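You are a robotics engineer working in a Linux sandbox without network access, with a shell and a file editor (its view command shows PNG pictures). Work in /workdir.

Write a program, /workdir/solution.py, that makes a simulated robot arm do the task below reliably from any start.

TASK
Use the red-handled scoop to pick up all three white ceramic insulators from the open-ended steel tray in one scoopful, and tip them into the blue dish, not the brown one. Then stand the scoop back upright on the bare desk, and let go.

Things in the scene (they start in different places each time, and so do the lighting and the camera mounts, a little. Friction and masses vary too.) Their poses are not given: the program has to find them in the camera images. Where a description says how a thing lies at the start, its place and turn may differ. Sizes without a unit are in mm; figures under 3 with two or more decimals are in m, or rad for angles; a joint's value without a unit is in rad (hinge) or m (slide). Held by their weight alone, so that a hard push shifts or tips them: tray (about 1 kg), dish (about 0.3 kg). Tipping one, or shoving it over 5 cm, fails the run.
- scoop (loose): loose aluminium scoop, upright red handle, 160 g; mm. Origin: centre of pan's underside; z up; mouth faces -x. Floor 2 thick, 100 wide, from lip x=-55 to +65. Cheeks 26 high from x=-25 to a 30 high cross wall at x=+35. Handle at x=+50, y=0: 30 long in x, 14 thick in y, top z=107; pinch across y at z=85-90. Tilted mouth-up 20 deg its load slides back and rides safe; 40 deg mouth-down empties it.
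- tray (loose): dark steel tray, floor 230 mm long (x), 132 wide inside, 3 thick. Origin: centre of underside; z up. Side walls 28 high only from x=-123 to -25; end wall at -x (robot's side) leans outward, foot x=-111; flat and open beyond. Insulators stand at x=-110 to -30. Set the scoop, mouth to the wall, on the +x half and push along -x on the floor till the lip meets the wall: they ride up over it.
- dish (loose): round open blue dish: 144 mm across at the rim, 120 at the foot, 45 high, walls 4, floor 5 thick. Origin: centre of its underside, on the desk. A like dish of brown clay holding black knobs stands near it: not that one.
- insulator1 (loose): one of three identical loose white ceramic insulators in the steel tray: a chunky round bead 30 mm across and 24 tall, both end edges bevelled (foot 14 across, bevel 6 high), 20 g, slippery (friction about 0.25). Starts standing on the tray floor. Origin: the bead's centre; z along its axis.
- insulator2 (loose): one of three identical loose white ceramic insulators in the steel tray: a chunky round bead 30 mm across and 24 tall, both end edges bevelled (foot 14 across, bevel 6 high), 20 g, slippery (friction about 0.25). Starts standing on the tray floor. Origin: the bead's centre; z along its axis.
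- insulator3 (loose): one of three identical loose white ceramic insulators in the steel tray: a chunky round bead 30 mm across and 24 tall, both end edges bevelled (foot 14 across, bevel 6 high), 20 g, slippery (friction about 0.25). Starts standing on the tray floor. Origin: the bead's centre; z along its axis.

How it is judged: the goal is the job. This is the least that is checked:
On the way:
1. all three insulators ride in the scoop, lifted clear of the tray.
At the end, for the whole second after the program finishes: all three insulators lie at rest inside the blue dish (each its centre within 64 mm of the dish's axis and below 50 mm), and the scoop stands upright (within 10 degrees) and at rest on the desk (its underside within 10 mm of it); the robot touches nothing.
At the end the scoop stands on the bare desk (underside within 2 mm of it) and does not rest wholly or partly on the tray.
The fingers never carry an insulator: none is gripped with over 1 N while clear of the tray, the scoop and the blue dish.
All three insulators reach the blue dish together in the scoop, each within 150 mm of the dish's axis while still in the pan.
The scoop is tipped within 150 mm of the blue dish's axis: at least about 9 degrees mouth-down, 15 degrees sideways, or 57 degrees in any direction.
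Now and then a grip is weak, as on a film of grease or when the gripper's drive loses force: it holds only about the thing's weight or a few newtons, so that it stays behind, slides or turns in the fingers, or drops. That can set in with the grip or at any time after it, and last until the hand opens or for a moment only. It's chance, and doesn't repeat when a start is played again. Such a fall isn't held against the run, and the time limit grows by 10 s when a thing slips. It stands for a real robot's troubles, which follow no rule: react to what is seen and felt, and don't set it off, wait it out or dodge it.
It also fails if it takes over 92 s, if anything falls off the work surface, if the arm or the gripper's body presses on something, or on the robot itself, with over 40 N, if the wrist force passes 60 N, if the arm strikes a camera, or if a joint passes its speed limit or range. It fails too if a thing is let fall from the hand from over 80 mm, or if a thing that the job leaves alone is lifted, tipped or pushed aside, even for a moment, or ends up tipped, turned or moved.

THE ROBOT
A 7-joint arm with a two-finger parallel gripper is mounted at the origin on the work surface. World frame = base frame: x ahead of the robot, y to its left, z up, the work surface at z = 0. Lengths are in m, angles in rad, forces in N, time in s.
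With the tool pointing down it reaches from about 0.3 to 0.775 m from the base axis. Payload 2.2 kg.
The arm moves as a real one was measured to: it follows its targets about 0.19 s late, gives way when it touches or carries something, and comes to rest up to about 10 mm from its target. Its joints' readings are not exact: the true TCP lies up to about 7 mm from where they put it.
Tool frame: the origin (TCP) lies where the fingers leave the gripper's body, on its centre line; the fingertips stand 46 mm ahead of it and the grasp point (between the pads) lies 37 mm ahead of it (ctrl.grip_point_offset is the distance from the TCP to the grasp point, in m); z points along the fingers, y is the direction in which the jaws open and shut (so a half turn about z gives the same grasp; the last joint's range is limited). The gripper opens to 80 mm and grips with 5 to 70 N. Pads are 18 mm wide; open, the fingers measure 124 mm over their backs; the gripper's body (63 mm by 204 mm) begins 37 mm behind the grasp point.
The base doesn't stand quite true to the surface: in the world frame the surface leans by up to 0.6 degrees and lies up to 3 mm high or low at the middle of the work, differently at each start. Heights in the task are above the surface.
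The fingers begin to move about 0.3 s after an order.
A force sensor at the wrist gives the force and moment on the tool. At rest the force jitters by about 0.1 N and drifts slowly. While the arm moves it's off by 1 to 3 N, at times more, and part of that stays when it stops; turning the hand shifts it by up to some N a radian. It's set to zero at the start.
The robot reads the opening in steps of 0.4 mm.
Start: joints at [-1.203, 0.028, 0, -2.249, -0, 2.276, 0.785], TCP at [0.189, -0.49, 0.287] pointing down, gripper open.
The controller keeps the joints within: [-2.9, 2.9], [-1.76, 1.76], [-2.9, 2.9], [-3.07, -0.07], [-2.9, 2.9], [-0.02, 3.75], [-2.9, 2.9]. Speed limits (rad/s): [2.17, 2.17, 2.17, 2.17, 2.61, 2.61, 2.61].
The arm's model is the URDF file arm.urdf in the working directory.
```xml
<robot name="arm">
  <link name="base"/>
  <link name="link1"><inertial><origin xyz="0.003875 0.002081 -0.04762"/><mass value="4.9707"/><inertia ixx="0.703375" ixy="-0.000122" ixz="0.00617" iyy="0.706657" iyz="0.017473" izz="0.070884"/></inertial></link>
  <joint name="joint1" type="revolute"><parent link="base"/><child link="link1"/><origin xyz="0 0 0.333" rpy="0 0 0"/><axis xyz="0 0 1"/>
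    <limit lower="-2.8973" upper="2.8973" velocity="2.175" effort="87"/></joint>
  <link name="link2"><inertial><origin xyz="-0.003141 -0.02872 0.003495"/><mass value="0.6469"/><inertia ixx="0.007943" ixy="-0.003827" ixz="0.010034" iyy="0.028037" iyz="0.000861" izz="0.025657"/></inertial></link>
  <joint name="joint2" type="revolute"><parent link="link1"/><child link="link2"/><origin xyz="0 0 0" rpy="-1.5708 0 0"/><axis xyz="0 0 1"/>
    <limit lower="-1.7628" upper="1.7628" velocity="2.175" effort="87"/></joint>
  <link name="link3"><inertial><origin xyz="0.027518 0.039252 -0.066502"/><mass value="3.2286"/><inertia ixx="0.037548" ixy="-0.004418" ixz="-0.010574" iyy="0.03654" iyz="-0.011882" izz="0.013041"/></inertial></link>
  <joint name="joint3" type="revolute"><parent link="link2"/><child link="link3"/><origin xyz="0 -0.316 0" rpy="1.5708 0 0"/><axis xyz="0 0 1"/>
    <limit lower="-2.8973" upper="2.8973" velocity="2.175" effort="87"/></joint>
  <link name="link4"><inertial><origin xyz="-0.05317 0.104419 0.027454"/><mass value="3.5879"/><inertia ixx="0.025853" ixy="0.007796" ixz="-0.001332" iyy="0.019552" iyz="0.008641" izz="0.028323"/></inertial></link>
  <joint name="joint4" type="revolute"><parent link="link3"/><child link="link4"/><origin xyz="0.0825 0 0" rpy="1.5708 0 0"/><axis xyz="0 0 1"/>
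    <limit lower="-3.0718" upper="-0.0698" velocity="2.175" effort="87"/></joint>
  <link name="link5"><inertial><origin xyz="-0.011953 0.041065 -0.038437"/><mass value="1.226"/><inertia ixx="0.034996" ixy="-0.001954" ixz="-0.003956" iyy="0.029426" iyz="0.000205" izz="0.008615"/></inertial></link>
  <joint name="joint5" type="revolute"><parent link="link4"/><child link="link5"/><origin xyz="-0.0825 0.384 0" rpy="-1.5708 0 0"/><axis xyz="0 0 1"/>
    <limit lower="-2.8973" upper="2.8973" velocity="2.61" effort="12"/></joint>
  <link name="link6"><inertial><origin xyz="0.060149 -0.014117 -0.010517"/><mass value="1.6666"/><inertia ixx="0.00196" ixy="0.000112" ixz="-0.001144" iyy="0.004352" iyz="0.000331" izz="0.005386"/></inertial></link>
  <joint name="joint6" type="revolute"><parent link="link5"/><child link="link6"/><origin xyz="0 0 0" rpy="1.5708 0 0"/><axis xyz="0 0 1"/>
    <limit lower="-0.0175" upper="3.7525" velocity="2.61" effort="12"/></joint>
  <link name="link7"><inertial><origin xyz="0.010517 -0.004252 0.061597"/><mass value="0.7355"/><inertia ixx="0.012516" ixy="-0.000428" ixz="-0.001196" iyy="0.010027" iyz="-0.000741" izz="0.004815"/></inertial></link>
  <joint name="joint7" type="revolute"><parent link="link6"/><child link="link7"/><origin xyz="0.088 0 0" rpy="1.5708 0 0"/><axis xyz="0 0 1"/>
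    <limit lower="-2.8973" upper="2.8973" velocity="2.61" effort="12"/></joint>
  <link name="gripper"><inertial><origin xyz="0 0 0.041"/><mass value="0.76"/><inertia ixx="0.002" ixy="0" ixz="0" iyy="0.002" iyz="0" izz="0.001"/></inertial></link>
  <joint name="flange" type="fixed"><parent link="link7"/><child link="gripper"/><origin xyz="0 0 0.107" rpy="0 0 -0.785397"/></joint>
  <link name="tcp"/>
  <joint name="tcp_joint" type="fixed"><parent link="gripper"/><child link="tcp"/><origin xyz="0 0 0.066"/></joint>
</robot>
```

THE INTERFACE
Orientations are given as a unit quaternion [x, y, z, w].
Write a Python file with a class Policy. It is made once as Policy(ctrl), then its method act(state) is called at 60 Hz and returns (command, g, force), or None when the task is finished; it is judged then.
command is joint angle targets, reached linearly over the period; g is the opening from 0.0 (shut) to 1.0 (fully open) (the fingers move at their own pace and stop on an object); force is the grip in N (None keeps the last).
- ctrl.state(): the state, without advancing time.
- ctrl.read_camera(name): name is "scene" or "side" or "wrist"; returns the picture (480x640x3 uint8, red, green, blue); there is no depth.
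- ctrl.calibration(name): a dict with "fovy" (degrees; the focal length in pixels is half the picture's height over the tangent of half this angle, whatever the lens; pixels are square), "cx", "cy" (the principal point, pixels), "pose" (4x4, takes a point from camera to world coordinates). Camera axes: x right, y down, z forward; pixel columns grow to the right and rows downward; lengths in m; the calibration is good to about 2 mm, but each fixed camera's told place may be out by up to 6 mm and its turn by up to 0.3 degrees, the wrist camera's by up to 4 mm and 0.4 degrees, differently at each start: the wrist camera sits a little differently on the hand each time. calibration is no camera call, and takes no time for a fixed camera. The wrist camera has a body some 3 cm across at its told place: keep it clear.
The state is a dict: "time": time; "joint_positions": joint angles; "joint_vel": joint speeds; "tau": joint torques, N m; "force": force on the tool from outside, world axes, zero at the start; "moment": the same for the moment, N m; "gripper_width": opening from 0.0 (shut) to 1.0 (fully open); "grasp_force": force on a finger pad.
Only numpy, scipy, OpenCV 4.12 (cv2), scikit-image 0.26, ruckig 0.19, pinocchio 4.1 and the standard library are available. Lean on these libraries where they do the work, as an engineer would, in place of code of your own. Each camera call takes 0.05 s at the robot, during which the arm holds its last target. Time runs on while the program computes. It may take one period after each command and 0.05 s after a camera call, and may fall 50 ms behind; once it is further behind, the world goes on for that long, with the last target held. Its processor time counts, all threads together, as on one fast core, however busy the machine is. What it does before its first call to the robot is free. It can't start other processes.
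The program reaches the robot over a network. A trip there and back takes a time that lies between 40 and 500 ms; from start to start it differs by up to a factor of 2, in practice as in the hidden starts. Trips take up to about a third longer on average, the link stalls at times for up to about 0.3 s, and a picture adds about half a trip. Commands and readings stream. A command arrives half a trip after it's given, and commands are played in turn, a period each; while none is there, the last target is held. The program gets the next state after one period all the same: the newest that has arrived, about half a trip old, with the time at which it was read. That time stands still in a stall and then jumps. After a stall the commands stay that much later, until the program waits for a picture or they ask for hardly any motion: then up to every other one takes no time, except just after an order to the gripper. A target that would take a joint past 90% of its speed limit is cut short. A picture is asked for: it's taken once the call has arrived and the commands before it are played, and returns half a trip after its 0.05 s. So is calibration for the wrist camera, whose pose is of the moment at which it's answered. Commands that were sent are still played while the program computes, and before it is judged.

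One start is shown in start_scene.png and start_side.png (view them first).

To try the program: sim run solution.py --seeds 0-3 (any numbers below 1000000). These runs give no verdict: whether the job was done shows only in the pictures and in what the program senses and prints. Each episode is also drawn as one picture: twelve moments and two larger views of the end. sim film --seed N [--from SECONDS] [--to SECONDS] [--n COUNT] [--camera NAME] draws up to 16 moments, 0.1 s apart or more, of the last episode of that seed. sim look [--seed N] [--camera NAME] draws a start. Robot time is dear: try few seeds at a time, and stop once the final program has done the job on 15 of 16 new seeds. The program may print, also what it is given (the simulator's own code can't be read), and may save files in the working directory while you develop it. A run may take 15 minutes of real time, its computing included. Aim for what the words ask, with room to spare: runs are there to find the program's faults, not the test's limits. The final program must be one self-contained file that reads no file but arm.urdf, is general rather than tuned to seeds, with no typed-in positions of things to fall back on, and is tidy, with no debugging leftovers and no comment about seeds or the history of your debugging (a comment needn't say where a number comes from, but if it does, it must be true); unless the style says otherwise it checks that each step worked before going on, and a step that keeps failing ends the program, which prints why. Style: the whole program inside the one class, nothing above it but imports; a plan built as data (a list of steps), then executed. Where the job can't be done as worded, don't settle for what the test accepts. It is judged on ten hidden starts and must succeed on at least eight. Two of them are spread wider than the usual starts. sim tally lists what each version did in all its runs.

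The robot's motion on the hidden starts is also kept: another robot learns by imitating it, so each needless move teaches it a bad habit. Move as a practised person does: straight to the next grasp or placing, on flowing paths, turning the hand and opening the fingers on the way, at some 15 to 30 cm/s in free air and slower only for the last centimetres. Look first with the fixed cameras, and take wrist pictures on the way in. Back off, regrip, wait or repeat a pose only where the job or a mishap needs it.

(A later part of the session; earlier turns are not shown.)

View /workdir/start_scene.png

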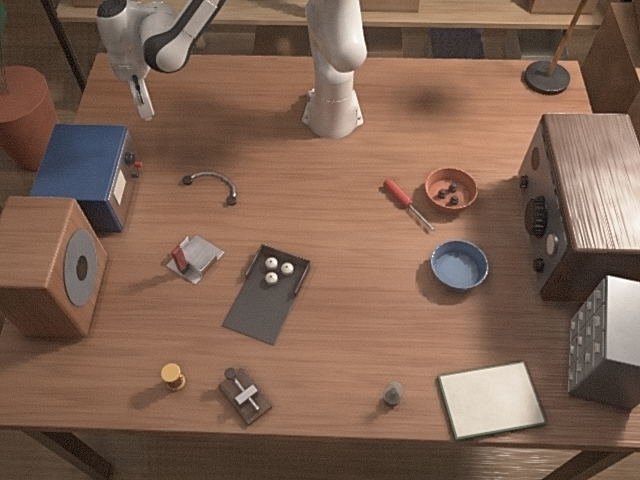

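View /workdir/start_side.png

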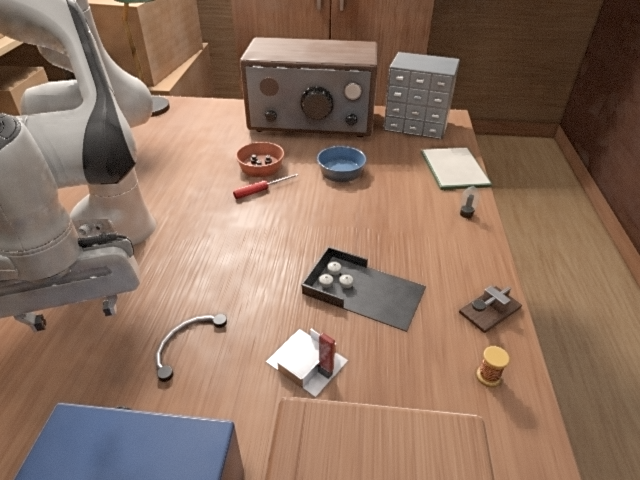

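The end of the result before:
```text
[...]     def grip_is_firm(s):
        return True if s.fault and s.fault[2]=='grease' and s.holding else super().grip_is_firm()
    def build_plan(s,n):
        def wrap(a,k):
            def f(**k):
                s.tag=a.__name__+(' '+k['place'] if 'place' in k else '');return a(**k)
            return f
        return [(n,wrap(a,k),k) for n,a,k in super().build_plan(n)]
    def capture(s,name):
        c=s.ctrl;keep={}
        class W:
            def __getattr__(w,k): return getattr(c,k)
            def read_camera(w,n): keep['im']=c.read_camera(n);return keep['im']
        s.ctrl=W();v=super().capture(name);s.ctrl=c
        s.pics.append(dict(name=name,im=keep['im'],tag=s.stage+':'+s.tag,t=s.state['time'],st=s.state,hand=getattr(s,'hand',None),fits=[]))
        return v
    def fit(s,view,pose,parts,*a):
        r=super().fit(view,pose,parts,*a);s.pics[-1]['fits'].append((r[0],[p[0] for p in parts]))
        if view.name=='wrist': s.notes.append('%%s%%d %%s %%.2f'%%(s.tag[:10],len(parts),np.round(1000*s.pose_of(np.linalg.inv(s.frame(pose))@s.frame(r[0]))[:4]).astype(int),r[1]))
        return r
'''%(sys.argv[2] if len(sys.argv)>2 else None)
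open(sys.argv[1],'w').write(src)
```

```bash
cd /workdir; python dev/mk.py dev/run.py; sim run dev/run.py --seeds 11-16
```

```text
seed 11: ran (28.72 s, 0.1 s of it while the program computed)
  peaks (forces smoothed over 0.04 s; joint_speed as a share of its limit): {'wrist_N': 4.17, 'joint_speed': 0.86}
  printed:
    Stage 'scoop': the scoop has slipped in the fingers; recovering.
    Done: three insulators are in the blue dish and the scoop stands on the desk.
    logs/r_36af.pkl lean 0.3 locate_sco2 [ 1 -1  3 -2] 0.93 | locate_tra2 [ 4  0 -1  0] 0.38 | search_sco2 [  2   0   4 -27] 0.91 | locate_sco2 [-1 -1  1  4] 0.92 | locate_tra2 [ 0  0 -3  0] 0.99 | locate_tra1 [  5   2  -2 -26] 1.00 | locate_tra1 [  0   2  -1 -17] 0.90 | locate_tra1 [-10   2  -2 -26] 1.00 | check_lift2 [ 0  0 -1 -1] 0.87 | check_tip2 [-1  0  0  2] 0.95 | check_scoo2 [ 1  3  1 -3] 0.89
seed 12: ran (22.42 s, 0.17 s of it while the program computed)
  peaks (forces smoothed over 0.04 s; joint_speed as a share of its limit): {'wrist_N': 5.19, 'joint_speed': 0.71}
  printed:
    Done: three insulators are in the blue dish and the scoop stands on the desk.
    logs/r_af8b.pkl lean 0 locate_sco2 [3 3 7 0] 0.97 | locate_tra2 [ 1  1 -1  4] 0.90 | locate_tra1 [  6   0   2 -19] 1.00 | locate_tra1 [  0  -1   1 -11] 0.25 | locate_tra1 [ -9   0   2 -19] 1.00 | check_lift2 [0 0 0 1] 0.86 | check_tip2 [ 0  0  1 -3] 0.96 | check_scoo2 [-2 -1 -3 24] 0.86
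seed 13: ran (22.24 s, 0.34 s of it while the program computed)
  peaks (forces smoothed over 0.04 s; joint_speed as a share of its limit): {'wrist_N': 6.32, 'joint_speed': 0.75}
  printed:
    Done: three insulators are in the blue dish and the scoop stands on the desk.
    logs/r_747c.pkl lean 0 locate_sco2 [2 3 5 9] 0.98 | locate_tra2 [ 1 -1  0 -1] 0.93 | locate_tra1 [  5   2   0 -17] 1.00 | locate_tra1 [ 0  2  0 -7] 0.41 | locate_tra1 [-10   2   0 -17] 1.00 | check_lift2 [1 0 1 2] 0.92 | check_tip2 [-1  0 -1  3] 0.89 | check_scoo2 [ 1  1  1 12] 0.88
seed 14: ran (22.42 s, 0.21 s of it while the program computed)
  peaks (forces smoothed over 0.04 s; joint_speed as a share of its limit): {'wrist_N': 3.69, 'joint_speed': 0.74}
  printed:
    Done: three insulators are in the blue dish and the scoop stands on the desk.
    logs/r_589d.pkl lean 0.15 locate_sco2 [ 3  2  6 19] 0.85 | locate_tra2 [ 1  0 -1  3] 0.92 | locate_tra1 [  8  -1  -2 -36] 1.00 | locate_tra1 [  0  -3  -2 -11] 0.59 | locate_tra1 [ -7  -1  -2 -37] 1.00 | check_lift2 [0 0 0 2] 0.89 | check_tip2 [-1  0 -3 -6] 0.93 | check_scoo2 [ 0  0 -2 -1] 0.78
seed 15: ran (22.13 s)
  peaks (forces smoothed over 0.04 s; joint_speed as a share of its limit): {'wrist_N': 3.39, 'joint_speed': 0.79}
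  printed:
    Done: three insulators are in the blue dish and the scoop stands on the desk.
    logs/r_4d98.pkl lean 0 locate_sco2 [2 0 3 9] 0.99 | locate_tra2 [ 1  4  0 11] 0.88 | locate_tra1 [  4   6   0 -14] 1.00 | locate_tra1 [ 0  6  0 -9] 0.53 | locate_tra1 [-11   6   0 -14] 1.00 | check_lift2 [1 0 1 6] 0.91 | check_tip2 [ -2   0  -2 -10] 0.89 | check_scoo2 [ 2  0  1 23] 0.89
seed 16: ran (22.3 s, 0.08 s of it while the program computed)
  peaks (forces smoothed over 0.04 s; joint_speed as a share of its limit): {'wrist_N': 3.24, 'joint_speed': 0.66}
  printed:
    Done: three insulators are in the blue dish and the scoop stands on the desk.
    logs/r_c335.pkl lean 0 locate_sco2 [ 5  7 11  2] 0.93 | locate_tra2 [ 1  1 -2  5] 0.76 | locate_tra1 [ 5 -2 -4 23] 1.00 | locate_tra1 [ 0 -4  0 28] 0.82 | locate_tra1 [-10  -2  -4  24] 1.00 | check_lift2 [0 0 0 2] 0.75 | check_tip2 [0 0 2 0] 0.87 | check_scoo2 [ 1  1  2 27] 0.79
seed 11 drawn, picture: /workdir/pics/film_44_11.png
seed 12 drawn, picture: /workdir/pics/film_44_12.png
seed 13 drawn, picture: /workdir/pics/film_44_13.png
seed 14 drawn, picture: /workdir/pics/film_44_14.png
seed 15 drawn, picture: /workdir/pics/film_44_15.png
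seed 16 drawn, picture: /workdir/pics/film_44_16.png
6 run
```

```bash
cd /workdir; cat dev/show.py; python dev/show.py logs/r_36af.pkl 1 2 3 4 5 6; python - <<'E'
import pickle,numpy as np
log,pics,m=pickle.load(open('logs/r_36af.pkl','rb'))
for i,p in enumerate(pics): print(i,p['name'],p['tag'],round(p['t'],2))
last=None
for l in log:
    if l['tag']!=last: print(round(l['time'],2),l['tag'],round(l['grasp_force'],1),round(l['gripper_width']*80,1)); last=l['tag']
v=np.array([np.abs(l['joint_vel'])/np.array([2.17]*4+[2.61]*3) for l in log]);i=np.unravel_index(v.argmax(),v.shape);print(v.max(),i,log[i[0]]['tag'],log[i[0]]['time'])
for l in log:
    if 2.5<l['time']<7.5 and int(l['time']*60)%8==0: print(round(l['time'],2),l['tag'],round(l['grasp_force'],1),round(l['gripper_width']*80,1),np.round(l['force'],1),np.round(l['moment'],2))
E
```

```text
from off import *
log,pics,info=pickle.load(open(sys.argv[1],'rb'))
sel=[int(a) for a in sys.argv[2:]] or range(len(pics))
c=C();c.cal=info['cal'];p=solution.Policy(c);p.cameras=c.cal;p.mount=info['X'];ims=[]
for i in sel:
    k=pics[i];c.st=k['st'];c.im={k['name']:k['im']};v=p.capture(k['name']);im=k['im'].copy()
    for pose,solids in k['fits']:
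        for s in solids:
            for q in p.project(v,p.apply(p.frame(pose),p.outline(v,p.frame(pose),s)[0])): cv2.circle(im,tuple(np.round(q).astype(int)),1 if k['name']=='wrist' else 0,(0,255,0),-1)
    ims.append(cv2.putText(im,'%d %s %.1f qd %.2f'%(i,k['tag'],k['t'],np.abs(k['st']['joint_vel']).max()),(5,22),0,.75,(0,255,255),2))
n=3 if len(ims)<=6 else 4
while len(ims)%n: ims.append(np.zeros_like(ims[0]))
a=np.vstack([np.hstack(ims[i:i+n]) for i in range(0,len(ims),n)])[...,::-1];f=1600/a.shape[1]
cv2.imwrite('pics/w.png',cv2.resize(a,None,fx=f,fy=f,interpolation=cv2.INTER_AREA))
0 scene : 0.32
1 wrist pick:locate_scoop 2.99
2 wrist scoop:locate_tray 6.53
3 wrist search:search_scoop 9.56
4 wrist pick:locate_scoop 10.26
5 wrist scoop:locate_tray 12.89
6 wrist scoop:check_lift 17.55
7 scene carry:check_tray_empty 19.02
8 wrist tip:check_tip 21.52
9 wrist confirm:check_scoop_stands 27.09
10 scene count:check_dish 27.37
0.0 pick:go scoop 0.0 80.1
2.59 pick:locate_scoop 0.0 48.1
2.75 pick:go scoop 0.0 48.1
3.37 pick:grasp 0.0 48.1
4.22 scoop:rise 70.0 13.4
4.62 scoop:go lane 51.5 13.7
6.12 scoop:locate_tray 51.5 13.7
6.28 put down:carry_to_refuge 51.5 13.7
6.62 put down:lower refuge 51.5 13.7
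7.88 let go:release 51.5 13.7
8.44 let go:clear_handle 0.0 21.4
9.17 search:search_scoop 0.0 48.1
9.32 pick:go scoop 0.0 48.1
9.86 pick:locate_scoop 0.0 48.1
10.01 pick:go scoop 0.0 48.1
10.65 pick:grasp 0.0 48.1
11.51 scoop:rise 70.0 13.4
11.86 scoop:go lane 70.0 13.4
12.48 scoop:locate_tray 70.0 13.4
12.63 scoop:land 70.0 13.4
13.97 scoop:push 70.0 13.4
16.07 scoop:go wall 70.0 13.4
17.09 scoop:check_lift 70.0 13.4
17.23 carry:go dish 70.0 13.4
18.75 carry:check_tray_empty 70.0 13.4
18.77 tip:go dish 70.0 13.4
21.1 tip:check_tip 70.0 13.4
21.26 stand:rise 70.0 13.4
22.03 stand:go rest 70.0 13.4
23.87 stand:lower rest 70.0 13.4
25.38 stand:release 70.0 13.4
25.94 stand:rise 0.0 21.0
26.7 confirm:check_scoop_stands 0.0 48.1
26.85 count:check_dish 0.0 48.1
0.8527712142297116 (np.int64(1048), np.int64(0)) tip:go dish 19.675
2.68 pick:locate_scoop 0.0 48.1 [ 0.9  0.3 -0.1] [0.21 0.34 0.03]
3.08 pick:go scoop 0.0 48.1 [0.1 0.  0.1] [ 0.17  0.42 -0.  ]
3.2 pick:go scoop 0.0 48.1 [0.  0.1 0.2] [0.17 0.42 0.  ]
3.34 pick:go scoop 0.0 48.1 [0.1 0.1 1.1] [0.14 0.4  0.  ]
3.48 pick:grasp 0.0 48.1 [0.3 0.2 1.6] [ 0.15  0.4  -0.  ]
3.48 pick:grasp 0.0 48.1 [0.3 0.2 1.6] [ 0.15  0.4  -0.  ]
3.48 pick:grasp 0.0 48.1 [0.4 0.3 1.4] [ 0.16  0.4  -0.  ]
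3.48 pick:grasp 0.0 48.1 [0.4 0.3 1.4] [ 0.16  0.4  -0.  ]
3.6 pick:grasp 0.0 48.1 [-0.  -0.4  0.2] [ 0.17  0.42 -0.  ]
3.87 pick:grasp 0.0 45.8 [ 0.1  0.1 -0.6] [0.19 0.43 0.  ]
4.01 pick:grasp 0.0 33.2 [0.2 0.1 0.4] [ 0.17  0.4  -0.  ]
4.27 scoop:rise 69.9 13.4 [-0.   0.2  0.1] [ 0.13  0.48 -0.01]
4.28 scoop:rise 69.9 13.4 [-0.2  0.2  0.4] [ 0.13  0.48 -0.02]
4.41 scoop:rise 70.0 13.4 [0.2 0.1 0.2] [ 0.11  0.46 -0.01]
4.67 scoop:go lane 51.5 13.7 [-0.1  0.3 -2.9] [0.22 0.53 0.  ]
4.68 scoop:go lane 51.5 13.7 [ 0.1  0.1 -3.1] [0.22 0.51 0.  ]
4.8 scoop:go lane 51.5 13.7 [-0.   0.4 -1.7] [0.2  0.48 0.  ]
4.94 scoop:go lane 51.5 13.7 [ 0.6 -1.2 -0.8] [ 0.09  0.49 -0.03]
5.08 scoop:go lane 51.5 13.7 [-1.  -1.8  0.2] [ 0.02  0.48 -0.05]
5.2 scoop:go lane 51.5 13.7 [-0.3 -0.7 -1.5] [ 0.1   0.57 -0.04]
5.34 scoop:go lane 51.5 13.7 [-0.1  0.4 -1.3] [ 0.22  0.49 -0.01]
5.47 scoop:go lane 51.5 13.7 [ 0.1  0.2 -1.4] [ 0.25  0.49 -0.  ]
5.6 scoop:go lane 51.5 13.7 [-0.4 -0.1 -1.3] [ 0.27  0.49 -0.01]
5.88 scoop:go lane 51.5 13.7 [0.5 1.1 0.2] [0.42 0.41 0.05]
5.88 scoop:go lane 51.5 13.7 [ 0.7  0.8 -0. ] [0.42 0.4  0.04]
6.01 scoop:go lane 51.5 13.7 [ 0.5  1.4 -1.4] [0.45 0.44 0.05]
6.14 scoop:locate_tray 51.5 13.7 [ 0.3 -0.2 -2.2] [ 0.3   0.51 -0.  ]
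6.28 put down:carry_to_refuge 51.5 13.7 [-0.  -0.1 -1.9] [ 0.32  0.53 -0.01]
6.54 put down:carry_to_refuge 51.5 13.7 [-0.   0.2 -1.3] [0.32 0.5  0.  ]
6.67 put down:lower refuge 51.5 13.7 [-0.   0.1 -1.3] [ 0.31  0.5  -0.  ]
6.81 put down:lower refuge 51.5 13.7 [-0.4  0.6 -1.5] [ 0.31  0.58 -0.01]
6.94 put down:lower refuge 51.5 13.7 [ 0.6  0.2 -0.4] [0.29 0.46 0.  ]
7.08 put down:lower refuge 51.5 13.7 [ 0.5 -0.1 -1. ] [ 0.25  0.36 -0.  ]
7.2 put down:lower refuge 51.5 13.7 [-0.  -0.1 -1.2] [ 0.26  0.42 -0.  ]
7.47 put down:lower refuge 51.5 13.7 [ 0.1 -0.1 -0.6] [0.29 0.4  0.  ]
7.48 put down:lower refuge 51.5 13.7 [ 0.  -0.1 -0.5] [0.29 0.4  0.  ]
```

View /workdir/pics/w.png

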